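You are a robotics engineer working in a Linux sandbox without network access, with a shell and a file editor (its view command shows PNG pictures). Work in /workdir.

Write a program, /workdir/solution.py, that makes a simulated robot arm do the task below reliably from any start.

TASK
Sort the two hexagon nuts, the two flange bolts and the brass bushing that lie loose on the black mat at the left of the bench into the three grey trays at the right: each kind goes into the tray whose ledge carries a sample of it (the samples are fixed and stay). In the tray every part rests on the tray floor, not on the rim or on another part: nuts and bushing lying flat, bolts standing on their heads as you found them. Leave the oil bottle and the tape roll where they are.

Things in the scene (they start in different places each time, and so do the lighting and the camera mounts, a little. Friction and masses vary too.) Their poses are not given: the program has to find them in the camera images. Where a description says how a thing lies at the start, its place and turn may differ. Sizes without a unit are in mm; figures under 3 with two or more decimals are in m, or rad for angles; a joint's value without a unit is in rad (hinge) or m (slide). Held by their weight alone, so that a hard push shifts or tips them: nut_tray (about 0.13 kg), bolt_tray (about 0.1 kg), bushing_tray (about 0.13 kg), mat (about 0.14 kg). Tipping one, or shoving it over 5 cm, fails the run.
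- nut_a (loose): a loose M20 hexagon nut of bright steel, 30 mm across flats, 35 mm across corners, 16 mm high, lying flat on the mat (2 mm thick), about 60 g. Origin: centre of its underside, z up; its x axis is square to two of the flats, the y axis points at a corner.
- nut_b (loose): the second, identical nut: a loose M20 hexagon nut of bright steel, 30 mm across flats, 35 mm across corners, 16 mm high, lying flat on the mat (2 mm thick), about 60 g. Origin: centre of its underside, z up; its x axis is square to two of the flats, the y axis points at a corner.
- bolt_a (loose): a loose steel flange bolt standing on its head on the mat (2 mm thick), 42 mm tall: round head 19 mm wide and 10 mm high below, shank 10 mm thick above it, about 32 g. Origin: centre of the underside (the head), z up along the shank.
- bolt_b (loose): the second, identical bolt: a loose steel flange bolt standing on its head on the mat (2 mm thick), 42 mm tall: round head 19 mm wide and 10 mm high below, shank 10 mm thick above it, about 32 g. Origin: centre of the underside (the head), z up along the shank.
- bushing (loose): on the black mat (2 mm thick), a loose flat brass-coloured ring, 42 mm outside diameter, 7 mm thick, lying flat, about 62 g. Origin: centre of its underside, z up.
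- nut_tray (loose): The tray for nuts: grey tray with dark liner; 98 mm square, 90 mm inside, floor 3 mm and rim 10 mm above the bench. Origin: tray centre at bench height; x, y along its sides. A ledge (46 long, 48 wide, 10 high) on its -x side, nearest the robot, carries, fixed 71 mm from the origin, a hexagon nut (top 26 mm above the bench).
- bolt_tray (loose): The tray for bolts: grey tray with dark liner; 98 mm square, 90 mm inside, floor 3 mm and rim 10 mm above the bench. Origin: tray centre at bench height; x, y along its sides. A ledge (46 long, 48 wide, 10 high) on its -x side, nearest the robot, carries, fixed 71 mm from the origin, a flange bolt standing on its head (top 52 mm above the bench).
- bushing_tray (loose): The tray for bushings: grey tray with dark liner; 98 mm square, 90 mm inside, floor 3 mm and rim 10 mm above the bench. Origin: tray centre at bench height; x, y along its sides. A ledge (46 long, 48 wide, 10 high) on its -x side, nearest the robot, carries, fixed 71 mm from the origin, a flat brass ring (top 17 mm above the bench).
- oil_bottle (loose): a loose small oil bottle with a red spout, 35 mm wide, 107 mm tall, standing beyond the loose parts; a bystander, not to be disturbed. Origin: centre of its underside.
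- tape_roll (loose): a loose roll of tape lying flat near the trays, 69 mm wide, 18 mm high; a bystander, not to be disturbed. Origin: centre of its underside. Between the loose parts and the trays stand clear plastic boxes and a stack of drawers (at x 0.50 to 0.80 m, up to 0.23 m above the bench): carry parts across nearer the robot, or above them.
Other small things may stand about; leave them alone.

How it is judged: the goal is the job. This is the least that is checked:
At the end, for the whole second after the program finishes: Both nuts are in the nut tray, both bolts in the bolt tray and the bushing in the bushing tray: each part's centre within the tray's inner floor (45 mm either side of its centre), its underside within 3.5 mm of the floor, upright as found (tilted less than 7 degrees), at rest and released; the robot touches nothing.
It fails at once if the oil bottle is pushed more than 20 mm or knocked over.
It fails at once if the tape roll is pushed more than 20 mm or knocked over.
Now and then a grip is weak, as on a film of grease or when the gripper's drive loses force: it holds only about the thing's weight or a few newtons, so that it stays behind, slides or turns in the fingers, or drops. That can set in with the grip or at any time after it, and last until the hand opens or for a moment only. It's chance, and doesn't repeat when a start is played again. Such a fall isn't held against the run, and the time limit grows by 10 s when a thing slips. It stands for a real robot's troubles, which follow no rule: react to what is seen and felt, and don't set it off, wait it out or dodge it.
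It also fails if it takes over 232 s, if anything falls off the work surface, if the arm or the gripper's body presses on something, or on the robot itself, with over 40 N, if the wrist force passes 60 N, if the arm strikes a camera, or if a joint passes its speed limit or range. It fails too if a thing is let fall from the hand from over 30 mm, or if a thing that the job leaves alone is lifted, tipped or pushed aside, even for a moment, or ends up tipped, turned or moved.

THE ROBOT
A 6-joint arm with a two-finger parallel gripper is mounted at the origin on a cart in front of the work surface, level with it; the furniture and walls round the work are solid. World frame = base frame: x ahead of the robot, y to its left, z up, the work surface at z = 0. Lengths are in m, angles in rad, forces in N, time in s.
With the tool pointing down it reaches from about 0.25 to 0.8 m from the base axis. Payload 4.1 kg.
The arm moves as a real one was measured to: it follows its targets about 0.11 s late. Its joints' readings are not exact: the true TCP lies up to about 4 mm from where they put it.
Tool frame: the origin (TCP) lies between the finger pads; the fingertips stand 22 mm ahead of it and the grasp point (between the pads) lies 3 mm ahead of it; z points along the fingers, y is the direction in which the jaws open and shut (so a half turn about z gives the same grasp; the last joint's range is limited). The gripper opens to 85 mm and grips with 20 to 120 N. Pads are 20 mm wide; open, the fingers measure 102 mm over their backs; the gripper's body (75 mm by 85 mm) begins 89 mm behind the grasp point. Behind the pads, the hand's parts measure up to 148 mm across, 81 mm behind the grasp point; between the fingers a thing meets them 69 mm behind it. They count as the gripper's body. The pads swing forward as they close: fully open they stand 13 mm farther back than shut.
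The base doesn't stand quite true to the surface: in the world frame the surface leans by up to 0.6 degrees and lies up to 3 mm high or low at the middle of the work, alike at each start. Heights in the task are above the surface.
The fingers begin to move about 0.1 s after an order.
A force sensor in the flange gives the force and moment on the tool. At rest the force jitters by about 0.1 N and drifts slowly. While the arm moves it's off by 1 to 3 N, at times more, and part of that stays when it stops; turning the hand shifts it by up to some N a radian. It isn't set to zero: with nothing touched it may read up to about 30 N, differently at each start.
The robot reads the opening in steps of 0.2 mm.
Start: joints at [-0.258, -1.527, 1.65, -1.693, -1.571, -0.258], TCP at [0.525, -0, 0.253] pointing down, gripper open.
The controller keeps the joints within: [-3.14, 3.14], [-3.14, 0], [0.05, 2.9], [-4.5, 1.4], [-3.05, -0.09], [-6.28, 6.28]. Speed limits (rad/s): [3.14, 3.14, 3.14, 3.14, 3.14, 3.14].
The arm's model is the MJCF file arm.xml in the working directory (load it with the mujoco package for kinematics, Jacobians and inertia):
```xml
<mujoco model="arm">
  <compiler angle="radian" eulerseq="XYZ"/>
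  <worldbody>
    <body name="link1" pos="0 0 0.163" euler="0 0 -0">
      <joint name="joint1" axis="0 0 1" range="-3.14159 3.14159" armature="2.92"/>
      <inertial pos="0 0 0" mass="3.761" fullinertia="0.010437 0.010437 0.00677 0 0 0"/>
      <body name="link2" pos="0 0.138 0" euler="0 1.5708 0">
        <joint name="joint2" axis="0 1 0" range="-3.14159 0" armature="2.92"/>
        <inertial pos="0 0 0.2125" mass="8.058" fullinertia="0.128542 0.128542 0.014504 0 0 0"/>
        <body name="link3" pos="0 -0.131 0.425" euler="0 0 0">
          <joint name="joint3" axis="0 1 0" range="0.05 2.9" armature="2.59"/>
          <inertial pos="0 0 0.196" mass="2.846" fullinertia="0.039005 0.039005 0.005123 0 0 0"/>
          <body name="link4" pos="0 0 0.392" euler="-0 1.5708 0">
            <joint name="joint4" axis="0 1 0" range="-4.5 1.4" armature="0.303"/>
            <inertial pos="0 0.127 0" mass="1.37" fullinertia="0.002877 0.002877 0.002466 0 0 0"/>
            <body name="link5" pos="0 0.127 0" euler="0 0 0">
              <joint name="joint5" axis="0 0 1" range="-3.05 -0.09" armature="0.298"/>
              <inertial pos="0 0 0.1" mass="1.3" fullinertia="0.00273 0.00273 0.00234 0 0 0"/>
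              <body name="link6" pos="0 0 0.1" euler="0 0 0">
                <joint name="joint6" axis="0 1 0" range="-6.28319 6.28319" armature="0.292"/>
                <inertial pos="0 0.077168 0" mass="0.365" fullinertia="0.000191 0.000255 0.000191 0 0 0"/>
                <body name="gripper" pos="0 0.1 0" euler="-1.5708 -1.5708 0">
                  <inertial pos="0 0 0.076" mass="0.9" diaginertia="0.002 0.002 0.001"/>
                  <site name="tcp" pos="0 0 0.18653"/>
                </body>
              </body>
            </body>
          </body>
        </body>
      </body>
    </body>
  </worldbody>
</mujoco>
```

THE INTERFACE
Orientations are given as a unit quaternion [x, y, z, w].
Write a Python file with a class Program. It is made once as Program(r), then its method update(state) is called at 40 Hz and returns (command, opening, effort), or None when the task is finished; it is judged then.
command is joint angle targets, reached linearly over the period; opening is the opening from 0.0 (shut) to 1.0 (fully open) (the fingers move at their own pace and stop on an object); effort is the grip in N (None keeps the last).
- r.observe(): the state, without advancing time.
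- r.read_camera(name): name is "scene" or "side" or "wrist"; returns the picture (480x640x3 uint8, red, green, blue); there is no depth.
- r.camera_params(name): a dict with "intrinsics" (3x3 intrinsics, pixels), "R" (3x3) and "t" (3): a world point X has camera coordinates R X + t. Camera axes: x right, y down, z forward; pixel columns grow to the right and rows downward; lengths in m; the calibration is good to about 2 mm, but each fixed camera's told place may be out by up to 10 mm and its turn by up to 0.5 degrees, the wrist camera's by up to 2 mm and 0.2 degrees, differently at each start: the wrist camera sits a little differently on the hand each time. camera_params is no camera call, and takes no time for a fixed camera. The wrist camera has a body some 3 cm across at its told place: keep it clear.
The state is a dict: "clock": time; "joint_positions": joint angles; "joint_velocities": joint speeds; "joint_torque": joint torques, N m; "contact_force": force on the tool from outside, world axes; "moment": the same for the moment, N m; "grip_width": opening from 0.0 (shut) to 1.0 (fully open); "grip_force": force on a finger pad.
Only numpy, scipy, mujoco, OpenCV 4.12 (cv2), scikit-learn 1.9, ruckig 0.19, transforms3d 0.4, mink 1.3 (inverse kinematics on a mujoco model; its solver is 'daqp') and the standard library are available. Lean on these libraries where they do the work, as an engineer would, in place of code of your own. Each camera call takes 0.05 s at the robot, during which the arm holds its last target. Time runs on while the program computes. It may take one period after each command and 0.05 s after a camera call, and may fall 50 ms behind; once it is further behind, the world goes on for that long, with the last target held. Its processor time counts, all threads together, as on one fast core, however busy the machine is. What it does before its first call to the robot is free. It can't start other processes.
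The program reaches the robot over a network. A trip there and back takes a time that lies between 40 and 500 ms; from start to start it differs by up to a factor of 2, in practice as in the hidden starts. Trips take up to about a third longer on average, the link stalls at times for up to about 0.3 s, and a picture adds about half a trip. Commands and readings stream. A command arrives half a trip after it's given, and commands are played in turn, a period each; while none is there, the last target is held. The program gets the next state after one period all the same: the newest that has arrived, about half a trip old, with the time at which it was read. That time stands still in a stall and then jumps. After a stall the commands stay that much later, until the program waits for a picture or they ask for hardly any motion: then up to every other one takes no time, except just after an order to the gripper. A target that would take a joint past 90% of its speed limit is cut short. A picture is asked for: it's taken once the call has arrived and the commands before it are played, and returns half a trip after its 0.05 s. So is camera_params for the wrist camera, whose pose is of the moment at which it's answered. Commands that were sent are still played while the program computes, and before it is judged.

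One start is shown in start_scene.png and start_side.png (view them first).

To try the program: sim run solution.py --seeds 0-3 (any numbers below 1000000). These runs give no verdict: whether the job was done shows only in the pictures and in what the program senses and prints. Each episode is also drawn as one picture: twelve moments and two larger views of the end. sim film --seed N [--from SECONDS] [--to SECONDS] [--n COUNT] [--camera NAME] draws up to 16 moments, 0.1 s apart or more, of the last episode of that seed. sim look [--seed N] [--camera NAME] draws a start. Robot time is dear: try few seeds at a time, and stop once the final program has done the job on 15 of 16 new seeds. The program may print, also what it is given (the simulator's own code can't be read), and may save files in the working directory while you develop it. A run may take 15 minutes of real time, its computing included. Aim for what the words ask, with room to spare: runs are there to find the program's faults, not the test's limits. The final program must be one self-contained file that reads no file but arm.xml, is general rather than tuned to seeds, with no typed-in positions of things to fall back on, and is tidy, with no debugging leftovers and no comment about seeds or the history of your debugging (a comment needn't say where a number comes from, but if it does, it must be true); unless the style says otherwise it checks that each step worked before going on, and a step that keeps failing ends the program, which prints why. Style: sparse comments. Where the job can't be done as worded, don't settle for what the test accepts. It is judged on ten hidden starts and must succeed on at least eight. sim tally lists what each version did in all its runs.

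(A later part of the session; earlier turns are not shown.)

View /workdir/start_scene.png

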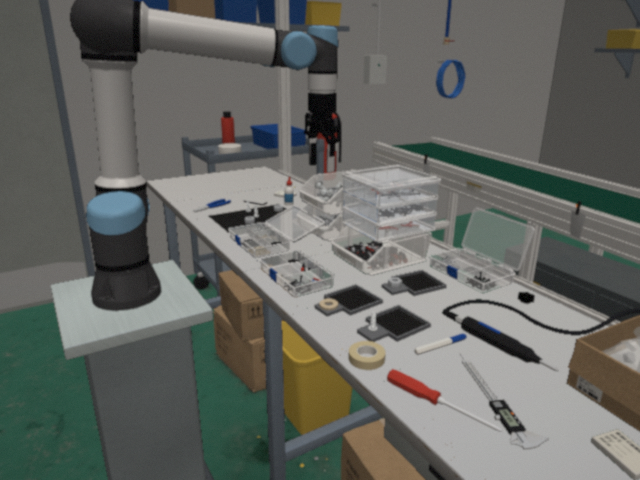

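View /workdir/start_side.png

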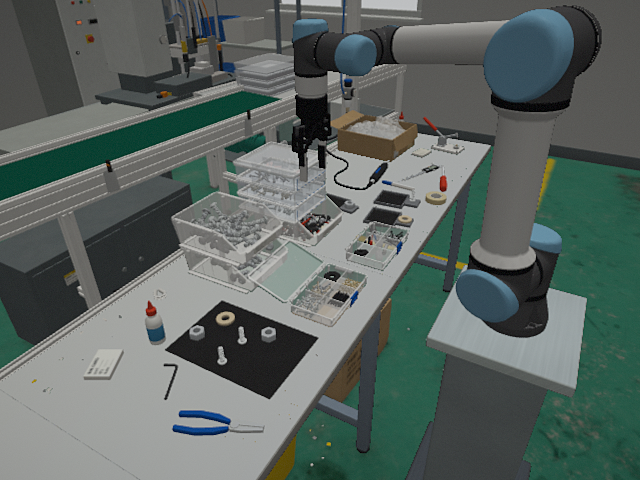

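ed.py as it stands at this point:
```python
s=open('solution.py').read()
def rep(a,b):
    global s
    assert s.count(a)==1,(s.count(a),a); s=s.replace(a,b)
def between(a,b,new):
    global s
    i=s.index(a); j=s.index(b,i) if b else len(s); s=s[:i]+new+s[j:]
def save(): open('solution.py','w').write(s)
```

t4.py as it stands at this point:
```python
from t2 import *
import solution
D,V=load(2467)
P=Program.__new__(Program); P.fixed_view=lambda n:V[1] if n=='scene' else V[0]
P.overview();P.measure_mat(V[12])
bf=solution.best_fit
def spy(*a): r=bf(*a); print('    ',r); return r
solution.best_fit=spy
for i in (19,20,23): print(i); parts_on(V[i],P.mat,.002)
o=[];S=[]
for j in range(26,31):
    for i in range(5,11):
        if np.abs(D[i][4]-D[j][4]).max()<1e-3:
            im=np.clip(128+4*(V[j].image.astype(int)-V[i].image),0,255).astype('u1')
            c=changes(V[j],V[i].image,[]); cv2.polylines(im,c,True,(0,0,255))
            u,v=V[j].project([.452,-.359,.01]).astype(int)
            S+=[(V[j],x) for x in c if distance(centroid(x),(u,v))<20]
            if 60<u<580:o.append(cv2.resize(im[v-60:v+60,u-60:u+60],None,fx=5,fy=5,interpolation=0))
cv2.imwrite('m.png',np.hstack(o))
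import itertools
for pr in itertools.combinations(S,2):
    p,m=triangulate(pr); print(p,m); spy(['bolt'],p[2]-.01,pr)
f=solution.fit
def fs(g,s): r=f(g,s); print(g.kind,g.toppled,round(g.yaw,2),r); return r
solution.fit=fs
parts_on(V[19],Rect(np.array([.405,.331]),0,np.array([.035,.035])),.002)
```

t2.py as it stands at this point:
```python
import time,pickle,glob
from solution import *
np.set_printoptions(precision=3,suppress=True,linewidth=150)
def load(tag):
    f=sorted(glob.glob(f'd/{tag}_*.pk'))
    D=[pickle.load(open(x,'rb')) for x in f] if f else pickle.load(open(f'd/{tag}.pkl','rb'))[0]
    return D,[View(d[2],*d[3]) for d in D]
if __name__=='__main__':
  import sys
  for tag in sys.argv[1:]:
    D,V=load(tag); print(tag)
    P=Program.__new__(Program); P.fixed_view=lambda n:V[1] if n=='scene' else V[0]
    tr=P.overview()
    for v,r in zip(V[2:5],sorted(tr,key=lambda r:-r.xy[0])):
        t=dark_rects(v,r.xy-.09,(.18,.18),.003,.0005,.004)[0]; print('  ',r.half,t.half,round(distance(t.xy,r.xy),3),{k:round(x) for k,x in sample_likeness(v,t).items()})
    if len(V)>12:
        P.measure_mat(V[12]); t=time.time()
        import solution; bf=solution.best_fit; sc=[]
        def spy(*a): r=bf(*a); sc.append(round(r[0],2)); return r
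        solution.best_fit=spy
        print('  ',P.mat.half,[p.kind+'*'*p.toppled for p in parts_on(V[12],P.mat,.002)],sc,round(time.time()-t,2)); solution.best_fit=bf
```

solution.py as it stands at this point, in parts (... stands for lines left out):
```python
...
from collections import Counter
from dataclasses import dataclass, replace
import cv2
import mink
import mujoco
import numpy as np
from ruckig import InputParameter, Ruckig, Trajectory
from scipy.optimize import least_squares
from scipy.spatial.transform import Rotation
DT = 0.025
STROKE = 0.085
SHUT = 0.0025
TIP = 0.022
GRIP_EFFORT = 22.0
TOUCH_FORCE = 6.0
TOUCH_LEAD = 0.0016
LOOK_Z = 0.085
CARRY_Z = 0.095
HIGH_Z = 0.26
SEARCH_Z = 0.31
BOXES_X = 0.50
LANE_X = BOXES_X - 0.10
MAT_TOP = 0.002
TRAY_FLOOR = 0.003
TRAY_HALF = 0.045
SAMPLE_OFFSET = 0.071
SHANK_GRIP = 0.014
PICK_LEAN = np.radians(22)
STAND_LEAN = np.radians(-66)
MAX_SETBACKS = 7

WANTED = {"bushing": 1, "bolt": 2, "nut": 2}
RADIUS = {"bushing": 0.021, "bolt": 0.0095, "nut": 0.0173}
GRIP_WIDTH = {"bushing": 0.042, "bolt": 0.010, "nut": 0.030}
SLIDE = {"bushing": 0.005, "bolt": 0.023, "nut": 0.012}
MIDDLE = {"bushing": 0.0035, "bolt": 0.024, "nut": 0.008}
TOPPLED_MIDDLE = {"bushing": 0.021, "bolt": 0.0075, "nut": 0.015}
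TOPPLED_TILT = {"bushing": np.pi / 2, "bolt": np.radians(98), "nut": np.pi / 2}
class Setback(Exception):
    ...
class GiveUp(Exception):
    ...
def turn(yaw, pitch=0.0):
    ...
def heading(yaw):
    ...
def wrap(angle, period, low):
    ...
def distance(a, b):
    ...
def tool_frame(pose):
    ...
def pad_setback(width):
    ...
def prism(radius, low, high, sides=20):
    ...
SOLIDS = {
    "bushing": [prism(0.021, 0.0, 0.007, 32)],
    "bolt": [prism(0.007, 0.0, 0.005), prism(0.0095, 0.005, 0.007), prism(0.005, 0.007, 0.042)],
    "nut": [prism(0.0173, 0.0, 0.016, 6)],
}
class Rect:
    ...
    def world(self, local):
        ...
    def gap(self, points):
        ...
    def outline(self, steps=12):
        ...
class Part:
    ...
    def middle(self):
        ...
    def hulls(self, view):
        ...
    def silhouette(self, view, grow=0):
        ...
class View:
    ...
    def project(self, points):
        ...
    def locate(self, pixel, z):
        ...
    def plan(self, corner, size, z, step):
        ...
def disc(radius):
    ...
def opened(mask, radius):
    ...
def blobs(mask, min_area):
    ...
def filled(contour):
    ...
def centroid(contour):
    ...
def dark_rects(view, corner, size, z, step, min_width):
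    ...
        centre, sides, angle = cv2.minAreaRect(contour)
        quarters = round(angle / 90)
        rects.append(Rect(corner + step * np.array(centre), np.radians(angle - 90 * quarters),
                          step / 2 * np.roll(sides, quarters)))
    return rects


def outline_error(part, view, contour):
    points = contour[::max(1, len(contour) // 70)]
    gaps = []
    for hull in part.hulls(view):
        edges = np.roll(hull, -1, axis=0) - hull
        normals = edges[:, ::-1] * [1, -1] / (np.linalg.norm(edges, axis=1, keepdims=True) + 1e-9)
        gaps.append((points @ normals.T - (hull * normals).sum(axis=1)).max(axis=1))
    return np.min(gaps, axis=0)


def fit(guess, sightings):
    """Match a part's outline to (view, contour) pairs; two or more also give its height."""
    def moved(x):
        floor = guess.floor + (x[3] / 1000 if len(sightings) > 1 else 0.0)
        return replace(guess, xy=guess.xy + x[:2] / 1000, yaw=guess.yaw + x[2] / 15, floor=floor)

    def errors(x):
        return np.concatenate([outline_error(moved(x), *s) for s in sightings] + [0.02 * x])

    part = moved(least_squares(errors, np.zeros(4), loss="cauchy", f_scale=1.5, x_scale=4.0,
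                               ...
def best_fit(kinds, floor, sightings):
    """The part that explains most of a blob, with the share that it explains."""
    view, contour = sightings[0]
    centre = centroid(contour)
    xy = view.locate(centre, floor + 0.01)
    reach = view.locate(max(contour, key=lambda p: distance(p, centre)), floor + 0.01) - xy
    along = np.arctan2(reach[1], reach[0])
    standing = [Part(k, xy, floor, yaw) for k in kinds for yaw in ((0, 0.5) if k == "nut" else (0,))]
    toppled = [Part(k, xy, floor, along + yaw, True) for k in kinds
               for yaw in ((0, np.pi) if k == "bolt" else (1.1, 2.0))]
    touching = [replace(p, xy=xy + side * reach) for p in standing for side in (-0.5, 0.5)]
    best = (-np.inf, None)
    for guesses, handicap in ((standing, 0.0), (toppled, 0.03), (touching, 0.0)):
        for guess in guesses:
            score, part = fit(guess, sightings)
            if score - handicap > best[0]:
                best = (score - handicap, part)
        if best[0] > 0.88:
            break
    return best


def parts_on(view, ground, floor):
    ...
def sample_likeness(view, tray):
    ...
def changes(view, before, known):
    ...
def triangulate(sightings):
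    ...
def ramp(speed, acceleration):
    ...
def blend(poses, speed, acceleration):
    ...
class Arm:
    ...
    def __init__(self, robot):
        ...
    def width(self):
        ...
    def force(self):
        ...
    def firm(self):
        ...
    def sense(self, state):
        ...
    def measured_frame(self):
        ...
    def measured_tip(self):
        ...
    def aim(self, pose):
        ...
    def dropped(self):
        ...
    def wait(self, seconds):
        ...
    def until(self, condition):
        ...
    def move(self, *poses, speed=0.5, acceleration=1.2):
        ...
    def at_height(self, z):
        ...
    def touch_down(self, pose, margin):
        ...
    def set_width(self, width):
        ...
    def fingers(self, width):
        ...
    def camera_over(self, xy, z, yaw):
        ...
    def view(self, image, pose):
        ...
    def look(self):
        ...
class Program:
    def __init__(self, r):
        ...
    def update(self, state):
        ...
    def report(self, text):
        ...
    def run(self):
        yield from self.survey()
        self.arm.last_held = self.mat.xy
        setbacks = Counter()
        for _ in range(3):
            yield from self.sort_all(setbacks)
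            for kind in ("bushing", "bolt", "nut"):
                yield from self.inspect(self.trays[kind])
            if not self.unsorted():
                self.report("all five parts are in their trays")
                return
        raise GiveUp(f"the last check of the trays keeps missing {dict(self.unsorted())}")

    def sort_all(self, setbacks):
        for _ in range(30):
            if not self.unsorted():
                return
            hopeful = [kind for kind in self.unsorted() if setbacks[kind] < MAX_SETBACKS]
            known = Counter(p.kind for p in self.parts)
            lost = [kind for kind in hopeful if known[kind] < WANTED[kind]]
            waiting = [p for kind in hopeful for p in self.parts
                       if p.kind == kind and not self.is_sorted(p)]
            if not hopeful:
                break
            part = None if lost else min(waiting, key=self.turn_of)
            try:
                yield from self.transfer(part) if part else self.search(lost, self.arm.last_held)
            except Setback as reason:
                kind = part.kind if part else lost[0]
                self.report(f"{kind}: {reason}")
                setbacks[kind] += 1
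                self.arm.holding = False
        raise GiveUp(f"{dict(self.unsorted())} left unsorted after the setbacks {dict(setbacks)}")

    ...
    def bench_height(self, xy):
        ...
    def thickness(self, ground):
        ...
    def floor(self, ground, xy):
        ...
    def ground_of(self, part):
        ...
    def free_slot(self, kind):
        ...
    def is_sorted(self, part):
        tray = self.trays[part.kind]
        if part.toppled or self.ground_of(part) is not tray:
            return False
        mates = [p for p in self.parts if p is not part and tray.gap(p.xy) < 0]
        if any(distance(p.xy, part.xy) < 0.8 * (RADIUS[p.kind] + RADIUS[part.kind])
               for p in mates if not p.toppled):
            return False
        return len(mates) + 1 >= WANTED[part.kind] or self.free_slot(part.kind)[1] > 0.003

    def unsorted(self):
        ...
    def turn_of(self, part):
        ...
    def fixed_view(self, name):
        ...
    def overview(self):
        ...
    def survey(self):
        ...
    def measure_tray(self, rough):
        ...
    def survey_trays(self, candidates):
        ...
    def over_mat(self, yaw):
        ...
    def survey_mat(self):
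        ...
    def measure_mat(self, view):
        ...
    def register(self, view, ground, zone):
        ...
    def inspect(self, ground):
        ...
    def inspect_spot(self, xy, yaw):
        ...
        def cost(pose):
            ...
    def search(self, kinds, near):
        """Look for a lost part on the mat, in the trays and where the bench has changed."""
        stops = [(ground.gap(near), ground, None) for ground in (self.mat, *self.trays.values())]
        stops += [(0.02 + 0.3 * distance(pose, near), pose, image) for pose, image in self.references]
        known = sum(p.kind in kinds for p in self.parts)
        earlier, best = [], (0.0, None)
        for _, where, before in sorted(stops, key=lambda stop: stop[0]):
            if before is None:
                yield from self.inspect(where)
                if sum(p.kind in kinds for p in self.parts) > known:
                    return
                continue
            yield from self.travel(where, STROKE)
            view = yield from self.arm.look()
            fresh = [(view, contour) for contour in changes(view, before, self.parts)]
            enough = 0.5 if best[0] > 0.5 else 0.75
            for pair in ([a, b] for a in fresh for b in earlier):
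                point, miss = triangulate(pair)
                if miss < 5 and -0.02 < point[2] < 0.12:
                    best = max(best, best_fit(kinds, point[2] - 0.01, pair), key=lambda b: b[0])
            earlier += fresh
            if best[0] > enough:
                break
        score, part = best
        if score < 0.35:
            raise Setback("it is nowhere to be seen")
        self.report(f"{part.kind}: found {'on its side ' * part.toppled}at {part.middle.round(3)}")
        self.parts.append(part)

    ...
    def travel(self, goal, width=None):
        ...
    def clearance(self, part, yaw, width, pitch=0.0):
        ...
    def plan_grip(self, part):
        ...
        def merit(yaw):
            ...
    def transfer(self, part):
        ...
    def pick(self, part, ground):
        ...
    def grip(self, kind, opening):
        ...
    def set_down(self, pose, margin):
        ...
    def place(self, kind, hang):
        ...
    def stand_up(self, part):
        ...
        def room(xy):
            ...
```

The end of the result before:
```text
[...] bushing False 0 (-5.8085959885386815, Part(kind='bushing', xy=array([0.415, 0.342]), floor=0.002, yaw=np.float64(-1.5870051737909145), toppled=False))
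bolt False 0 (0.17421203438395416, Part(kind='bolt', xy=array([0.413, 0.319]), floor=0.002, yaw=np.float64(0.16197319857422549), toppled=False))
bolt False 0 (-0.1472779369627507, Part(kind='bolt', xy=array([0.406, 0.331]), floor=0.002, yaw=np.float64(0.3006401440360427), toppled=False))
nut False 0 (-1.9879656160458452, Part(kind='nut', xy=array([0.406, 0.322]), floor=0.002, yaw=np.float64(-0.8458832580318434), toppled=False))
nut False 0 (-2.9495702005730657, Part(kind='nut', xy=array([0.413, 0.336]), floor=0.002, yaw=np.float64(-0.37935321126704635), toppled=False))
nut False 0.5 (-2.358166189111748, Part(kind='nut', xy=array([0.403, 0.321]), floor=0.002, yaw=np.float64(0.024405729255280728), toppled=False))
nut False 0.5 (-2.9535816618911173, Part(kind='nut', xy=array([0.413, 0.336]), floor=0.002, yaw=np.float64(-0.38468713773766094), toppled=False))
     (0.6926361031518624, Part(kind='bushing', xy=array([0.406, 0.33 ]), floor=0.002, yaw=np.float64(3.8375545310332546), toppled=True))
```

```bash
cd /workdir; cat > e6.py <<'E'
from ed import *
between("def outline_error","def fit(",'''def outline_error(part, view, contour):
    """In pixels: the contour's distances from the part's outline, and the misfit of their extents."""
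    points = contour[::max(1, len(contour) // 70)]
    hulls = list(part.hulls(view))
    gaps = []
    for hull in hulls:
        edges = np.roll(hull, -1, axis=0) - hull
        normals = edges[:, ::-1] * [1, -1] / (np.linalg.norm(edges, axis=1, keepdims=True) + 1e-9)
        gaps.append((points @ normals.T - (hull * normals).sum(axis=1)).max(axis=1))
    ways = heading(np.arange(24) * np.pi / 12)
    extents = (contour @ ways).max(axis=0) - (np.vstack(hulls) @ ways).max(axis=0)
    return np.append(np.min(gaps, axis=0), extents)


''')
rep("""    toppled = [Part(k, xy, floor, along + yaw, True) for k in kinds
               for yaw in ((0, np.pi) if k == "bolt" else (1.1, 2.0))]
""","""    toppled = [Part(k, xy + 0.004 * (k == "bolt") * heading(along + yaw), floor, along + yaw, True)
               for k in kinds for yaw in ((0, np.pi) if k == "bolt" else (1.1, 2.0))]
""")
rep("if score < 0.35:","if score < 0.3:")
rep("enough = 0.5 if best[0] > 0.5 else 0.75","enough = 0.5 if best[0] > 0.3 else 0.75")
save()
E
python3 e6.py; python3 t4.py | cut -c1-170 | grep -v "^nut\|False [0]"; python3 t2.py 1605 422 5113 12750 2467 | grep "\['"; cat solution.py hook.py > dev.py;  (sim run dev.py --seeds 10-11 > a.txt 2>&1 &  sim run dev.py --seeds 12-13 > b.txt 2>&1; wait); cat a.txt b.txt
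```

```text
19
     (0.9180381830151415, Part(kind='nut', xy=array([0.463, 0.397]), floor=0.002, yaw=np.float64(0.15597895130744555), toppled=False))
     (0.9030783938814532, Part(kind='bolt', xy=array([0.404, 0.331]), floor=0.002, yaw=np.float64(2.2174747010979226), toppled=True))
20
     (0.9944979367262724, Part(kind='nut', xy=array([0.463, 0.398]), floor=0.002, yaw=np.float64(0.16892188734949484), toppled=False))
     (0.9961919268849961, Part(kind='nut', xy=array([0.521, 0.336]), floor=0.002, yaw=np.float64(-0.0009484733859758099), toppled=False))
     (0.9158333333333333, Part(kind='bolt', xy=array([0.405, 0.332]), floor=0.002, yaw=np.float64(2.2254027505677763), toppled=True))
     (0.9424083769633508, Part(kind='bolt', xy=array([0.579, 0.329]), floor=0.002, yaw=np.float64(-0.013646648560707396), toppled=False))
23
     (0.8871681415929203, Part(kind='nut', xy=array([0.52 , 0.336]), floor=0.002, yaw=np.float64(0.010781891165919544), toppled=False))
     (1.0, Part(kind='nut', xy=array([0.463, 0.398]), floor=0.002, yaw=np.float64(0.18320107157189755), toppled=False))
[ 0.451 -0.354  0.008] 0.4706972592851173
     (0.3907253886010362, Part(kind='bolt', xy=array([ 0.451, -0.36 ]), floor=np.float64(-0.007519089112637319), yaw=np.float64(-1.3064108993991077), toppled=True))
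[ 0.451 -0.353  0.013] 0.2423300371070809
     (0.6943186582809224, Part(kind='bolt', xy=array([ 0.452, -0.357]), floor=np.float64(0.00231278079032258), yaw=np.float64(-1.3212804697109235), toppled=True))
[ 0.451 -0.353  0.011] 0.22835297752982342
     (0.40624868282402526, Part(kind='bolt', xy=array([ 0.451, -0.356]), floor=np.float64(-0.0011306866529144802), yaw=np.float64(-1.303842111229428), toppled=True))
bushing True 3.23 (0.710028653295129, Part(kind='bushing', xy=array([0.406, 0.329]), floor=0.002, yaw=np.float64(3.7558844552931245), toppled=True))
bushing True 4.13 (0.7146131805157593, Part(kind='bushing', xy=array([0.406, 0.329]), floor=0.002, yaw=np.float64(3.827979354612185), toppled=True))
bolt True 2.13 (0.9650429799426934, Part(kind='bolt', xy=array([0.404, 0.331]), floor=0.002, yaw=np.float64(2.2203496721109746), toppled=True))
bolt True 5.27 (0.6303724928366762, Part(kind='bolt', xy=array([0.408, 0.327]), floor=0.002, yaw=np.float64(5.35879757774371), toppled=True))
     (0.9350429799426934, Part(kind='bolt', xy=array([0.404, 0.331]), floor=0.002, yaw=np.float64(2.2203496721109746), toppled=True))
   [0.133 0.094] ['bushing', 'nut', 'nut', 'bolt', 'bolt'] [0.99, 1.0, 0.94, 0.97, 0.97] 0.17
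   [0.134 0.092] ['bushing', 'nut', 'nut', 'bolt', 'bolt'] [1.0, 0.89, 0.99, 0.99, 0.94] 0.15
   [0.134 0.094] ['bushing', 'nut', 'nut', 'bolt', 'bolt'] [0.99, 1.0, 0.98, 0.95, 0.93] 0.15
   [0.133 0.093] ['bushing', 'nut', 'nut', 'bolt', 'bolt'] [0.99, 1.0, 0.98, 0.95, 0.96] 0.13
   [0.133 0.094] ['bushing', 'nut', 'nut', 'bolt', 'bolt'] [0.98, 0.99, 1.0, 0.97, 0.95] 0.12
seed 10: ran (131.62 s, 0.38 s of it while the program computed)
  peaks (forces smoothed over 0.04 s; joint_speed as a share of its limit): {'wrist_N': 32.36, 'joint_speed': 0.48}
  printed:
    tag 3647 [ 0.0732 -0.0083 -0.1658]
    21.8 s: survey [ 0.0748 -0.0061 -0.1658] ['bushing', 'nut', 'nut', 'bolt', 'bolt'] {'bushing': array([ 0.402 , -0.2968]), 'nut': array([ 0.6197, -0.2838]), 'bolt': array([ 0.4888, -0.4321])}
    30.2 s:   touch [ 0.4664  0.337  -0.0023 -0.2618  0.    ] err 0.0 margin 9.0 w 56.1 gf 6 took 5.4
    38.7 s:   touch [ 0.402  -0.2968  0.0022 -0.033   0.    ] err 3.8 margin 14.0 w 38.7 gf 23 took 4.4
    47.4 s: bolt: the grip is weak
    61.5 s:   touch [ 0.4684 -0.4389  0.0208  0.0887  0.    ] err 0.7 margin 26.9 w 7.7 gf 25 took 8.6
    81.9 s:   touch [ 0.5112 -0.4272  0.0215  0.0893  0.    ] err -0.3 margin 25.5 w 7.8 gf 24 took 8.3
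    91.6 s:   touch [ 0.4117  0.4313 -0.0001 -0.2281  0.    ] err -0.3 margin 3.3 w 44.1 gf 4 took 3.6
    102.4 s:   touch [ 0.5984 -0.2872  0.0077 -0.0773  0.    ] err -0.7 margin 16.0 w 28.4 gf 23 took 6.2
    111.4 s:   touch [ 0.3982  0.3342 -0.0001 -0.281   0.    ] err 0.2 margin 2.8 w 44.1 gf 4 took 3.2
    121.4 s:   touch [ 0.6428 -0.2825  0.0069 -0.0774  0.    ] err -0.1 margin 14.5 w 28.6 gf 23 took 5.5
    129.6 s: all five parts are in their trays
    [('nut', [21.1, 4.8]), ('nut', [-22.5, -3.4]), ('bolt', [21.1, 4.6]), ('bolt', [-22.1, -3.1]), ('bushing', [-1.3, 1.8])]
seed 11: ran (125.44 s, 0.62 s of it while the program computed)
  peaks (forces smoothed over 0.04 s; joint_speed as a share of its limit): {'wrist_N': 34.04, 'joint_speed': 0.49}
  printed:
    tag 8460 [ 0.0732 -0.0083 -0.1657]
    21.3 s: survey [ 0.0753 -0.0091 -0.1657] ['bushing', 'nut', 'nut', 'bolt', 'bolt'] {'bushing': array([ 0.4636, -0.4106]), 'nut': array([ 0.4329, -0.2841]), 'bolt': array([ 0.6354, -0.3308])}
    29.2 s:   touch [ 0.4899  0.3396 -0.0023 -0.2618  0.    ] err 0.1 margin 9.0 w 56.1 gf 3 took 4.8
    37.8 s:   touch [ 0.4636 -0.4106  0.0023  0.0091  0.    ] err 4.3 margin 14.0 w 39.0 gf 23 took 4.0
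    58.2 s:   touch [ 0.6141 -0.334   0.0214 -0.0831  0.    ] err -0.6 margin 27.0 w 7.8 gf 24 took 8.5
    78.3 s:   touch [ 0.6589 -0.3269  0.0208 -0.0831  0.    ] err -0.4 margin 25.5 w 7.8 gf 24 took 8.0
    87.9 s:   touch [ 0.5715  0.44   -0.      1.2007  0.    ] err -0.6 margin 3.6 w 44.1 gf 3 took 3.4
    97.8 s:   touch [ 0.4115 -0.2868  0.0079 -0.1079  0.    ] err -0.8 margin 15.6 w 28.6 gf 24 took 5.6
    106.0 s:   touch [ 0.4299  0.3154 -0.      0.0169  0.    ] err 0.2 margin 2.8 w 44.1 gf 4 took 3.0
    115.6 s:   touch [ 0.4564 -0.2807  0.0071 -0.1071  0.    ] err -0.1 margin 14.5 w 28.6 gf 23 took 5.5
    123.6 s: all five parts are in their trays
    [('nut', [20.9, 5.4]), ('nut', [-23.0, -5.4]), ('bolt', [21.1, 5.1]), ('bolt', [-22.4, -5.5]), ('bushing', [-1.7, -0.5])]
seed 10 drawn, picture: /workdir/pics/film_12_10.png
seed 11 drawn, picture: /workdir/pics/film_12_11.png
2 run
seed 12: ran (123.64 s, 0.42 s of it while the program computed)
  peaks (forces smoothed over 0.04 s; joint_speed as a share of its limit): {'wrist_N': 25.66, 'joint_speed': 0.58}
  printed:
    tag 4459 [ 0.0732 -0.0083 -0.1658]
    20.9 s: survey [ 0.0731 -0.0073 -0.1658] ['bushing', 'nut', 'nut', 'bolt', 'bolt'] {'bushing': array([ 0.4124, -0.2744]), 'nut': array([ 0.6343, -0.2942]), 'bolt': array([ 0.521 , -0.4193])}
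    28.4 s:   touch [ 0.5573  0.3383 -0.0023  0.      0.    ] err 0.0 margin 9.0 w 56.1 gf 3 took 4.7
    36.9 s:   touch [ 0.4124 -0.2744  0.0022  0.0147  0.    ] err 3.7 margin 14.0 w 38.3 gf 23 took 4.3
    56.3 s:   touch [ 0.4996 -0.4225  0.0207 -0.0867  0.    ] err 0.3 margin 27.1 w 7.8 gf 24 took 8.4
    75.8 s:   touch [ 0.5423 -0.4173  0.021  -0.0875  0.    ] err -0.2 margin 25.5 w 7.8 gf 24 took 7.9
    85.1 s:   touch [ 0.4157  0.4303 -0.0001 -0.0354  0.    ] err -0.3 margin 4.0 w 44.1 gf 3 took 3.5
    94.8 s:   touch [ 0.613  -0.2977  0.0073 -0.0713  0.    ] err -0.3 margin 15.7 w 28.6 gf 23 took 5.2
    104.0 s:   touch [ 0.5026  0.4396 -0.0004 -0.22    0.    ] err -0.1 margin 3.0 w 44.1 gf 3 took 3.2
    113.9 s:   touch [ 0.6555 -0.2918  0.007  -0.0718  0.    ] err -0.0 margin 14.5 w 28.4 gf 23 took 5.2
    121.8 s: all five parts are in their trays
    [('nut', [21.3, 4.9]), ('nut', [-20.9, -4.0]), ('bolt', [21.2, 4.8]), ('bolt', [-20.7, -4.1]), ('bushing', [0.2, 0.8])]
seed 13: ran (117.68 s, 0.45 s of it while the program computed)
  peaks (forces smoothed over 0.04 s; joint_speed as a share of its limit): {'wrist_N': 26.88, 'joint_speed': 0.48}
  printed:
    tag 2745 [ 0.0732 -0.0083 -0.1658]
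    19.9 s: survey [ 0.0732 -0.0093 -0.1658] ['bushing', 'nut', 'nut', 'bolt', 'bolt'] {'bushing': array([ 0.4356, -0.2784]), 'nut': array([ 0.642 , -0.3186]), 'bolt': array([ 0.4976, -0.4282])}
    27.1 s:   touch [ 0.5849  0.3529 -0.0023  0.      0.    ] err -0.2 margin 9.0 w 56.1 gf 6 took 4.4
    34.7 s:   touch [ 0.4356 -0.2784  0.002   0.0813  0.    ] err 3.8 margin 14.0 w 38.7 gf 23 took 3.5
    54.2 s:   touch [ 0.4762 -0.4308  0.0206 -0.1132  0.    ] err -4.7 margin 26.9 w 9.2 gf 7 took 8.3
    72.6 s:   touch [ 0.5193 -0.4244  0.0206 -0.1138  0.    ] err 0.2 margin 27.0 w 7.5 gf 25 took 7.2
    81.2 s:   touch [ 0.4382  0.3913 -0.0003  0.3659  0.    ] err 0.0 margin 3.8 w 44.1 gf 3 took 3.1
    90.3 s:   touch [ 0.6208 -0.3224  0.0074 -0.0526  0.    ] err -0.2 margin 15.7 w 28.6 gf 23 took 4.7
    99.5 s:   touch [ 0.5266  0.3222 -0.0003  1.1767  0.    ] err 0.2 margin 2.8 w 44.1 gf 4 took 3.6
    108.3 s:   touch [ 0.6635 -0.3136  0.0071 -0.0517  0.    ] err -0.1 margin 14.5 w 28.4 gf 24 took 4.4
    115.9 s: all five parts are in their trays
    [('nut', [20.7, 5.3]), ('nut', [-21.3, -5.9]), ('bolt', [21.4, 5.1]), ('bolt', [-20.8, -6.1]), ('bushing', [0.0, -1.0])]
seed 12 drawn, picture: /workdir/pics/film_14_12.png
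seed 13 drawn, picture: /workdir/pics/film_14_13.png
2 run
```

```bash
cd /workdir; cat > e7.py <<'E'
from ed import *
rep("setbacks[kind] += 1\n","setbacks[kind] += 1 if part else FAILED_SEARCH_COST\n")
rep("MAX_SETBACKS = 7\n","MAX_SETBACKS = 7\nFAILED_SEARCH_COST = 3\n")
rep("""        if part.toppled or self.ground_of(part) is not tray:
""","""        footprint = part.xy + (np.vstack(SOLIDS[part.kind]) @ turn(part.yaw).T)[:, :2]
        if part.toppled or tray.gap(footprint).max() > 0.0003:
""")
rep("""            for kind in ("bushing", "bolt", "nut"):
                yield from self.inspect(self.trays[kind])
""","""            for tray in self.trays.values():
                yield from self.inspect(tray)
""")
rep("""            known = Counter(p.kind for p in self.parts)
""","""            if not hopeful:
                break
            known = Counter(p.kind for p in self.parts)
""")
rep("""            if not hopeful:
                break
            part =""","            part =")
save()
E
python3 e7.py; python3 -m pyflakes solution.py; sed -n '/^# The job/,$p' solution.py
```

```bash
cd /workdir; (sim run solution.py --seeds 100-101 > a.txt 2>&1 &  sim run solution.py --seeds 102-103 > b.txt 2>&1 & sim run solution.py --seeds 104-105 > c.txt 2>&1; wait); cat a.txt b.txt c.txt
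```

```text
# The job

class Program:
    def __init__(self, r):
        cv2.setNumThreads(1)
        self.robot = r
        self.arm = Arm(r)
        self.mat = None
        self.boxes = None
        self.tall_things = []
        self.trays = {}
        self.parts = []
        self.references = []
        self.touches = []
        self.grips = []
        self.job = self.run()

    def update(self, state):
        self.arm.sense(state)
        try:
            next(self.job)
        except StopIteration:
            return None
        except GiveUp as reason:
            self.report(f"giving up: {reason}")
            return None
        return self.arm.joints, self.arm.opening, GRIP_EFFORT

    def report(self, text):
        print(f"{self.arm.state['clock']:.1f} s: {text}")

    def run(self):
        yield from self.survey()
        self.arm.last_held = self.mat.xy
        setbacks = Counter()
        for _ in range(3):
            yield from self.sort_all(setbacks)
            for tray in self.trays.values():
                yield from self.inspect(tray)
            if not self.unsorted():
                self.report("all five parts are in their trays")
                return
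        raise GiveUp(f"the last check of the trays keeps missing {dict(self.unsorted())}")

    def sort_all(self, setbacks):
        for _ in range(30):
            if not self.unsorted():
                return
            hopeful = [kind for kind in self.unsorted() if setbacks[kind] < MAX_SETBACKS]
            if not hopeful:
                break
            known = Counter(p.kind for p in self.parts)
            lost = [kind for kind in hopeful if known[kind] < WANTED[kind]]
            waiting = [p for kind in hopeful for p in self.parts
                       if p.kind == kind and not self.is_sorted(p)]
            part = None if lost else min(waiting, key=self.turn_of)
            try:
                yield from self.transfer(part) if part else self.search(lost, self.arm.last_held)
            except Setback as reason:
                kind = part.kind if part else lost[0]
                self.report(f"{kind}: {reason}")
                setbacks[kind] += 1 if part else FAILED_SEARCH_COST
                self.arm.holding = False
        raise GiveUp(f"{dict(self.unsorted())} left unsorted after the setbacks {dict(setbacks)}")

    # Knowledge of the bench

    def bench_height(self, xy):
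        """The bench's height by the nearest touch, and the margin to allow on it."""
        if not self.touches:
            return 0.0, 0.009
        touch = min(self.touches, key=lambda t: distance(t, xy))
        return touch[2], min(0.002 + 0.012 * distance(touch, xy), 0.009)

    def thickness(self, ground):
        return MAT_TOP if ground is self.mat else TRAY_FLOOR

    def floor(self, ground, xy):
        return self.bench_height(xy)[0] + self.thickness(ground)

    def ground_of(self, part):
        """The mat or tray floor that holds the whole part, if any."""
        reach = 0.02 if part.toppled else 0.85 * RADIUS[part.kind]
        return next((g for g in (self.mat, *self.trays.values()) if g.gap(part.xy) < -reach), None)

    def free_slot(self, kind):
        """The roomiest place for the next part in its tray, and the gap to its neighbour."""
        tray = self.trays[kind]
        others = [p for p in self.parts if tray.gap(p.xy) < 0]
        slots = tray.world([[0, 0]] if WANTED[kind] == 1 else [[-0.021, -0.005], [0.021, 0.005]])
        gaps = [min([distance(s, p.xy) - RADIUS[p.kind] - RADIUS[kind] for p in others], default=1)
                for s in slots]
        return slots[np.argmax(gaps)], max(gaps)

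    def is_sorted(self, part):
        tray = self.trays[part.kind]
        footprint = part.xy + (np.vstack(SOLIDS[part.kind]) @ turn(part.yaw).T)[:, :2]
        if part.toppled or tray.gap(footprint).max() > 0.0003:
            return False
        mates = [p for p in self.parts if p is not part and tray.gap(p.xy) < 0]
        if any(distance(p.xy, part.xy) < 0.8 * (RADIUS[p.kind] + RADIUS[part.kind])
               for p in mates if not p.toppled):
            return False
        return len(mates) + 1 >= WANTED[part.kind] or self.free_slot(part.kind)[1] > 0.003

    def unsorted(self):
        return Counter(WANTED) - Counter(p.kind for p in self.parts if self.is_sorted(p))

    def turn_of(self, part):
        """First what blocks a tray, then what stands on the mat, then the rest."""
        if any(tray.gap(part.xy) < 0.01 for tray in self.trays.values()):
            return 0
        return 1 if self.ground_of(part) is self.mat and not part.toppled else 2

    # Looking

    def fixed_view(self, name):
        camera = self.robot.camera_params(name)
        return View(self.robot.read_camera(name), camera["intrinsics"], camera["R"],
                    -camera["R"].T @ camera["t"])

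    def overview(self):
        """Place the mat, the tall things and the trays roughly with the fixed cameras."""
        for _ in range(3):
            side, scene = self.fixed_view("side"), self.fixed_view("scene")
            mats = [r for r in dark_rects(side, np.array([0.25, 0.0]), (0.55, 0.7), 0, 0.002, 0.03)
                    if r.half.min() > 0.06]
            trays = [r for r in dark_rects(scene, np.array([0.25, -0.7]), (0.55, 0.7), 0.007, 0.002, 0.05)
                     if r.half.min() > 0.03 and r.half.max() < 0.075]
            if mats and len(trays) >= 3:
                break
        else:
            raise GiveUp(f"the fixed cameras show {len(mats)} mats and {len(trays)} trays")
        self.mat = mats[0]
        left = self.mat.outline()[:, 1].min() - 0.035
        right = max(t.xy[1] for t in trays) + 0.08
        self.boxes = Rect(np.array([BOXES_X + 0.15, (left + right) / 2]), 0.0,
                          np.array([0.15, (left - right) / 2]))
        rgb = side.image.astype(int)
        red = rgb[..., 0] > 1.6 * rgb[..., 1:].max(axis=2) + 15
        spouts = [side.locate(centroid(c), 0.09) for c in blobs(red, 15)]
        self.tall_things = [self.boxes] + [Rect(xy, 0.0, np.full(2, 0.02)) for xy in spouts
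                                           if 0 < self.mat.gap(xy) < 0.2]
        return trays

    def survey(self):
        yield from self.survey_trays(self.overview())
        places = np.array([t.xy for t in self.trays.values()])
        for y in np.linspace(places[:, 1].min(), self.mat.xy[1] + 0.05, 6):
            pose = self.arm.camera_over(np.array([LANE_X + 0.09, y]), SEARCH_Z, 0.0)
            yield from self.travel(pose)
            self.references.append((pose, (yield from self.arm.look()).image))
        yield from self.survey_mat()
        # With the parts painted out, these pictures show the bench as it would be without them.
        for pose, image in self.references:
            view = self.arm.view(image, pose)
            for part in self.parts:
                image[:] = cv2.inpaint(image, part.silhouette(view, 5), 2, cv2.INPAINT_NS)

    def measure_tray(self, rough):
        """Look down on a tray; returns the view and its floor's outline, if that is found."""
        yield from self.travel(self.arm.camera_over(rough.world([0.01, 0]), CARRY_Z, rough.yaw), STROKE)
        view = yield from self.arm.look()
        z = self.bench_height(rough.xy)[0] + TRAY_FLOOR
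        for rect in dark_rects(view, rough.xy - 0.09, (0.18, 0.18), z, 0.0005, 0.004):
            if np.abs(rect.half - TRAY_HALF).max() < 0.006 and distance(rect.xy, rough.xy) < 0.045:
                return view, replace(rect, half=np.full(2, TRAY_HALF))
        return view, None

    def survey_trays(self, candidates):
        found = []
        for rough in sorted(candidates, key=lambda r: -r.xy[0]):
            view, tray = yield from self.measure_tray(replace(rough, yaw=0.0))
            if tray:
                found.append((tray, sample_likeness(view, tray)))
        if len(found) != 3:
            raise GiveUp(f"the wrist camera confirms {len(found)} trays")
        for kind in ("bushing", "nut", "bolt"):
            found.sort(key=lambda f: f[1][kind])
            self.trays[kind], likeness = found.pop()
            if likeness[kind] < 1.3 * max([6.0] + [f[1][kind] for f in found]):
                raise GiveUp(f"no tray clearly carries a {kind}")

    def over_mat(self, yaw):
        return self.arm.camera_over(self.mat.xy + 0.022, 0.20, yaw)

    def survey_mat(self):
        """Find the parts from two headings; their apparent shift is the camera mount's error."""
        arm, shots = self.arm, []
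        for yaw in (0.0, np.pi / 2):
            yield from self.travel(self.over_mat(yaw))
            view = yield from arm.look()
            shots.append((view, tool_frame(arm.pose)[1][:2, :2]))
        self.measure_mat(view)
        first, second = (parts_on(v, self.mat, MAT_TOP) for v, _ in shots)
        shifts = [b.xy - a.xy for a in first for b in second
                  if a.kind == b.kind and distance(a.xy, b.xy) < 0.008]
        if shifts:
            arm.camera_offset[:2] += np.linalg.solve(shots[0][1] - shots[1][1], np.median(shifts, axis=0))
        view = arm.view(view.image, arm.pose)
        self.measure_mat(view)
        self.parts = parts_on(view, self.mat, MAT_TOP)

    def measure_mat(self, view):
        image = view.image.copy()
        image[view.clear_rows:] = np.percentile(image[:view.clear_rows:4, ::4], 75)
        reach = self.mat.half + 0.06
        rects = dark_rects(replace(view, image=image), self.mat.xy - reach, 2 * reach, MAT_TOP, 0.001, 0.012)
        if not rects or np.abs(rects[0].half - self.mat.half).max() > 0.025:
            raise GiveUp("the wrist camera does not find the mat")
        self.mat = rects[0]

    def register(self, view, ground, zone):
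        """Replace the parts known in a zone of the mat or a tray by those seen there now."""
        seen = [p for p in parts_on(view, ground, self.floor(ground, zone.xy))
                if zone.gap(p.xy) < 0.015 and self.ground_of(p) is ground]
        self.parts = seen + [p for p in self.parts
                             if (zone.gap(p.xy) > 0 or self.ground_of(p) is not ground)
                             and all(distance(p.xy, s.xy) > 0.012 for s in seen)]
        return seen

    def inspect(self, ground):
        if ground is self.mat:
            yield from self.travel(self.over_mat(np.pi / 2), STROKE)
            view = yield from self.arm.look()
        else:
            view, tray = yield from self.measure_tray(ground)
            if tray:
                ground.xy, ground.yaw = tray.xy, tray.yaw
        return self.register(view, ground, ground)

    def inspect_spot(self, xy, yaw):
        """Look closely at a place on the mat, from near this heading but clear of tall things."""
        def cost(pose):
            hand = Rect(pose[:2], pose[3], np.array([0.025, 0.074]))
            gap = min(thing.gap(hand.outline()).min() for thing in self.tall_things)
            return abs(pose[3] - yaw) - 200 * min(gap, 0.01)

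        poses = [self.arm.camera_over(xy, LOOK_Z, wrap(yaw + a, 2 * np.pi, -np.pi))
                 for a in np.arange(24) * np.pi / 12]
        yield from self.travel(min(poses, key=cost), STROKE)
        view = yield from self.arm.look()
        return self.register(view, self.mat, Rect(xy, self.arm.pose[3], np.full(2, 0.03)))

    def search(self, kinds, near):
        """Look for a lost part on the mat, in the trays and where the bench has changed."""
        stops = [(ground.gap(near), ground, None) for ground in (self.mat, *self.trays.values())]
        stops += [(0.02 + 0.3 * distance(pose, near), pose, image) for pose, image in self.references]
        known = sum(p.kind in kinds for p in self.parts)
        earlier, best = [], (0.0, None)
        for _, where, before in sorted(stops, key=lambda stop: stop[0]):
            if before is None:
                yield from self.inspect(where)
                if sum(p.kind in kinds for p in self.parts) > known:
                    return
                continue
            yield from self.travel(where, STROKE)
            view = yield from self.arm.look()
            fresh = [(view, contour) for contour in changes(view, before, self.parts)]
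            enough = 0.5 if best[0] > 0.3 else 0.75
            for pair in ([a, b] for a in fresh for b in earlier):
                point, miss = triangulate(pair)
                if miss < 5 and -0.02 < point[2] < 0.12:
                    best = max(best, best_fit(kinds, point[2] - 0.01, pair), key=lambda b: b[0])
            earlier += fresh
            if best[0] > enough:
                break
        score, part = best
        if score < 0.3:
            raise Setback("it is nowhere to be seen")
        self.report(f"{part.kind}: found {'on its side ' * part.toppled}at {part.middle.round(3)}")
        self.parts.append(part)

    # Handling

    def travel(self, goal, width=None):
        """Rise, pass the boxes on the robot's side unless above them, and go to the goal."""
        arm = self.arm
        if width and arm.pose[2] < LOOK_Z - 0.02:
            yield from arm.move(arm.at_height(LOOK_Z))
        if width:
            arm.set_width(width)
        start = arm.at_height(max(arm.pose[2], min(goal[2], CARRY_Z)))
        line = np.linspace(start, goal, 30)
        route = [start]
        if ((self.boxes.gap(line[:, :2]) < 0.06) & (line[:, 2] < HIGH_Z - 0.01)).any():
            sides = self.boxes.xy[1] + np.array([-1, 1]) * (self.boxes.half[1] + 0.02)
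            ys = np.clip([start[1], goal[1]], *sides)
            top = max(start[2], goal[2])
            if top > 0.18:
                route += [[*p[:2], HIGH_Z, *p[3:]] for p in (start, goal)]
            elif abs(ys[1] - ys[0]) > 0.08:
                route += [[LANE_X, y, max(top, CARRY_Z), p[3], 0.0] for y, p in zip(ys, (start, goal))]
        yield from arm.move(*route, goal)

    def clearance(self, part, yaw, width, pitch=0.0):
        """The least gap between the hand, gripping the part this way, and anything else."""
        ahead = heading(yaw)
        lean = ahead * np.sin(pitch)
        fingers = Rect(part.xy, yaw, np.array([0.011, width / 2 + 0.009]))
        links = Rect(part.xy + 0.04 * lean, yaw, np.array([0.016, width / 2 + 0.022]))
        upper = np.vstack([Rect(part.xy + 0.10 * lean, yaw, np.array([0.02, 0.074])).outline(),
                           Rect(part.xy + 0.19 * lean + 0.075 * ahead, yaw, np.full(2, 0.02)).outline()])
        gaps = [thing.gap(upper).min() + 0.005 for thing in self.tall_things]
        for other in self.parts:
            if other is not part:
                reach = 0.026 if other.toppled else RADIUS[other.kind]
                gaps.append((links if other.kind == "bolt" else fingers).gap(other.xy) - reach)
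        rims = np.vstack([replace(t, half=t.half + 0.002).outline(30) for t in self.trays.values()])
        for side in (-1, 1):
            pad = Rect(fingers.world([0, side * (width / 2 + 0.002)]), yaw, np.array([0.011, 0.007]))
            gaps.append(pad.gap(rims).min() - 0.002)
        return min(gaps)

    def plan_grip(self, part):
        """The hand's yaw and pitch, and the opening with which it comes down."""
        if part.toppled:
            width = 2 * RADIUS[part.kind] + 0.01
            ends = (0.0,) if part.kind == "bolt" else (0.0, np.pi)
            for pitch, turns in ((PICK_LEAN, ends), (0.0, (0.0, np.pi))):
                yaws = [wrap(part.yaw + t, 2 * np.pi, -np.pi) for t in turns]
                gap, yaw = max((self.clearance(part, y, width, pitch), y) for y in yaws)
                if gap > 0.005:
                    break
            return yaw, pitch, width
        width = GRIP_WIDTH[part.kind] + (0.02 if part.kind == "bolt" else 0.014)
        yaws = part.yaw + np.arange(0.5, 6) * np.pi / 3 if part.kind == "nut" else np.arange(24) * np.pi / 12
        tried = [g[3] for g in self.grips if distance(g, part.xy) < 0.025 and self.mat.gap(g[:2]) > 0]

        def merit(yaw):
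            novelty = min([abs(np.sin(yaw - t)) for t in tried], default=0)
            return min(self.clearance(part, yaw, width), 0.02) - 0.002 * abs(yaw) + 0.02 * novelty

        return max(wrap(yaws, 2 * np.pi, -np.pi), key=merit), 0.0, width

    def transfer(self, part):
        ground = self.ground_of(part)
        if ground:
            if ground is self.mat:
                seen = yield from self.inspect_spot(part.xy, self.plan_grip(part)[0])
            else:
                seen = yield from self.inspect(ground)
            seen = [p for p in seen if p.kind == part.kind and distance(p.xy, part.xy) < 0.03]
            if not seen:
                raise Setback("it is not where it was last seen")
            part = min(seen, key=lambda p: distance(p.xy, part.xy))
            if self.is_sorted(part):
                return
        hang = yield from self.pick(part, ground)
        if part.toppled:
            yield from self.stand_up(part)
        else:
            yield from self.place(part.kind, hang)

    def pick(self, part, ground):
        """Grip the part; returns how far it reaches below the fingertips."""
        arm = self.arm
        yaw, pitch, width = self.plan_grip(part)
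        pose = np.array([*part.xy, part.floor, yaw, pitch])
        margin = self.bench_height(part.xy)[1] if ground is self.mat else 0.012
        arm.set_width(width)
        if ground is None:
            margin = 0.03
            yield from self.travel(pose + [0, 0, CARRY_Z, 0, 0])
        expected = GRIP_WIDTH[part.kind]
        if part.kind == "bolt" and not part.toppled and ground is self.mat and margin < 0.006:
            floor = part.floor
            yield from arm.move([*part.xy, arm.pose[2], yaw, 0], pose + [0, 0, SHANK_GRIP, 0, 0],
                                speed=0.3, acceleration=0.8)
        else:
            sink = pad_setback(width) - 0.01 * np.sin(pitch)
            contact = yield from arm.touch_down(pose - [0, 0, sink, 0, 0], margin)
            floor = contact + sink
            if ground is self.mat and not part.toppled:
                self.touches.append([*part.xy, floor - MAT_TOP])
            lift = SHANK_GRIP if part.kind == "bolt" and not part.toppled else 0.001
            yield from arm.move(arm.at_height(contact + pad_setback(width) - pad_setback(expected) + lift))
        hang = arm.pose[2] - floor
        self.parts.remove(part)
        yield from self.grip(part.kind, width)
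        return hang

    def grip(self, kind, opening):
        """Close, raise the part just clear and check that it is firmly held; else grip anew."""
        arm = self.arm
        pose = arm.pose.copy()
        self.grips.append(pose)
        arm.last_held = pose[:2]
        for _ in range(3):
            yield from arm.fingers(0.0)
            width = arm.width
            if not 0.9 * GRIP_WIDTH[kind] - 0.005 < width < 2 * RADIUS[kind] + 0.003:
                yield from arm.fingers(opening)
                raise Setback(f"the fingers closed to {width * 1000:.0f} mm")
            yield from arm.move(arm.at_height(pose[2] + 0.003))
            yield from arm.until(lambda: arm.measured_tip()[2] > pose[2] + 0.002)
            if arm.firm:
                arm.holding = True
                return
            self.report(f"{kind}: the grip is weak")
            yield from arm.fingers(opening)
            yield from arm.move(pose)
        raise Setback("the grip stays weak")

    def set_down(self, pose, margin):
        arm = self.arm
        contact = yield from arm.touch_down(pose, margin)
        yield from arm.move(arm.at_height(contact + 0.0003))
        arm.holding = False
        yield from arm.fingers(arm.width + 0.011)
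        return contact

    def place(self, kind, hang):
        tray = self.trays[kind]
        xy = self.free_slot(kind)[0]
        yield from self.travel(np.array([*xy, CARRY_Z, tray.yaw, 0.0]))
        margin = self.bench_height(xy)[1]
        pose = np.array([*xy, self.floor(tray, xy) + hang, tray.yaw, 0.0])
        contact = yield from self.set_down(pose, margin + SLIDE[kind])
        if abs(contact - pose[2]) < margin:
            self.touches.append([*xy, contact - hang - TRAY_FLOOR])
        seen = yield from self.inspect(tray)
        if not any(p.kind == kind and distance(p.xy, xy) < 0.02 and self.is_sorted(p) for p in seen):
            raise Setback("it does not rest in the tray as it should")

    def stand_up(self, part):
        """Set a toppled part upright on the mat, or first lay it where the hand has room to lean."""
        arm = self.arm
        # Leaning to the left, square to the arm, keeps the wrist off the bench and the boxes.
        yaw = np.arctan2(self.mat.xy[1], self.mat.xy[0]) - np.pi / 2

        def room(xy):
            hand = Rect(xy - 0.05 * heading(yaw), yaw, np.array([0.075, 0.04]))
            return min([hand.gap(p.xy) - RADIUS[p.kind] for p in self.parts]
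                       + [-self.mat.gap(xy) - 0.02, self.boxes.gap(xy) - 0.09])

        steps = np.linspace(-0.8, 0.8, 11)
        xy = max((self.mat.world(self.mat.half * [a, b]) for a in steps for b in steps), key=room)
        grip = arm.pose.copy()
        in_hand = tool_frame(grip)[1].T @ (part.middle - grip[:3])
        if grip[4] > PICK_LEAN / 2:
            pose = np.array([*xy, self.floor(self.mat, xy) + MIDDLE[part.kind], yaw, STAND_LEAN])
        else:
            lay = wrap(grip[3] - part.yaw + yaw + np.pi, 2 * np.pi, -np.pi)
            pose = np.array([*xy, self.floor(self.mat, xy) + TOPPLED_MIDDLE[part.kind], lay, 0.0])
        pose[:3] -= tool_frame(pose)[1] @ in_hand
        pose[2] = max(pose[2], self.floor(self.mat, xy) - 0.01 * np.sin(pose[4]))
        yield from self.travel(np.array([*pose[:2], CARRY_Z, pose[3], 0.0]))
        yield from arm.move([*pose[:2], CARRY_Z, *pose[3:]])
        yield from arm.wait(0.7)
        yield from self.set_down(pose, 0.012)
        back = arm.pose - [*(0.04 * tool_frame(arm.pose)[1][:, 2]), 0, 0]
        yield from arm.move(back, [*back[:2], CARRY_Z, *back[3:]], [*back[:2], CARRY_Z, back[3], 0.0])
        seen = yield from self.inspect_spot(xy, pose[3])
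        if pose[4] and not any(p.kind == part.kind and not p.toppled for p in seen):
            raise Setback("it did not stay upright")
```

```text
seed 100: ran (135.13 s, 0.42 s of it while the program computed)
  peaks (forces smoothed over 0.04 s; joint_speed as a share of its limit): {'wrist_N': 26.81, 'joint_speed': 0.56}
  printed:
    133.1 s: all five parts are in their trays
seed 101: ran (121.29 s, 0.4 s of it while the program computed)
  peaks (forces smoothed over 0.04 s; joint_speed as a share of its limit): {'wrist_N': 32.43, 'joint_speed': 0.57}
  printed:
    119.5 s: all five parts are in their trays
seed 100 drawn, picture: /workdir/pics/film_20_100.png
seed 101 drawn, picture: /workdir/pics/film_20_101.png
2 run
seed 102: ran (24.38 s, 0.19 s of it while the program computed)
  peaks (forces smoothed over 0.04 s; joint_speed as a share of its limit): {'wrist_N': 3.09, 'joint_speed': 0.48}
  printed:
    22.1 s: giving up: the wrist camera does not find the mat
seed 103: ran (122.65 s, 0.45 s of it while the program computed)
  peaks (forces smoothed over 0.04 s; joint_speed as a share of its limit): {'wrist_N': 32.13, 'joint_speed': 0.53}
  printed:
    120.8 s: all five parts are in their trays
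seed 102 drawn, picture: /workdir/pics/film_18_102.png
seed 103 drawn, picture: /workdir/pics/film_18_103.png
2 run
seed 104: ran (122.24 s, 0.33 s of it while the program computed)
  peaks (forces smoothed over 0.04 s; joint_speed as a share of its limit): {'wrist_N': 31.9, 'joint_speed': 0.58}
  printed:
    120.4 s: all five parts are in their trays
seed 105: ran (115.68 s, 0.56 s of it while the program computed)
  peaks (forces smoothed over 0.04 s; joint_speed as a share of its limit): {'wrist_N': 28.12, 'joint_speed': 0.59}
  printed:
    114.0 s: all five parts are in their trays
seed 104 drawn, picture: /workdir/pics/film_17_104.png
seed 105 drawn, picture: /workdir/pics/film_17_105.png
2 run
```

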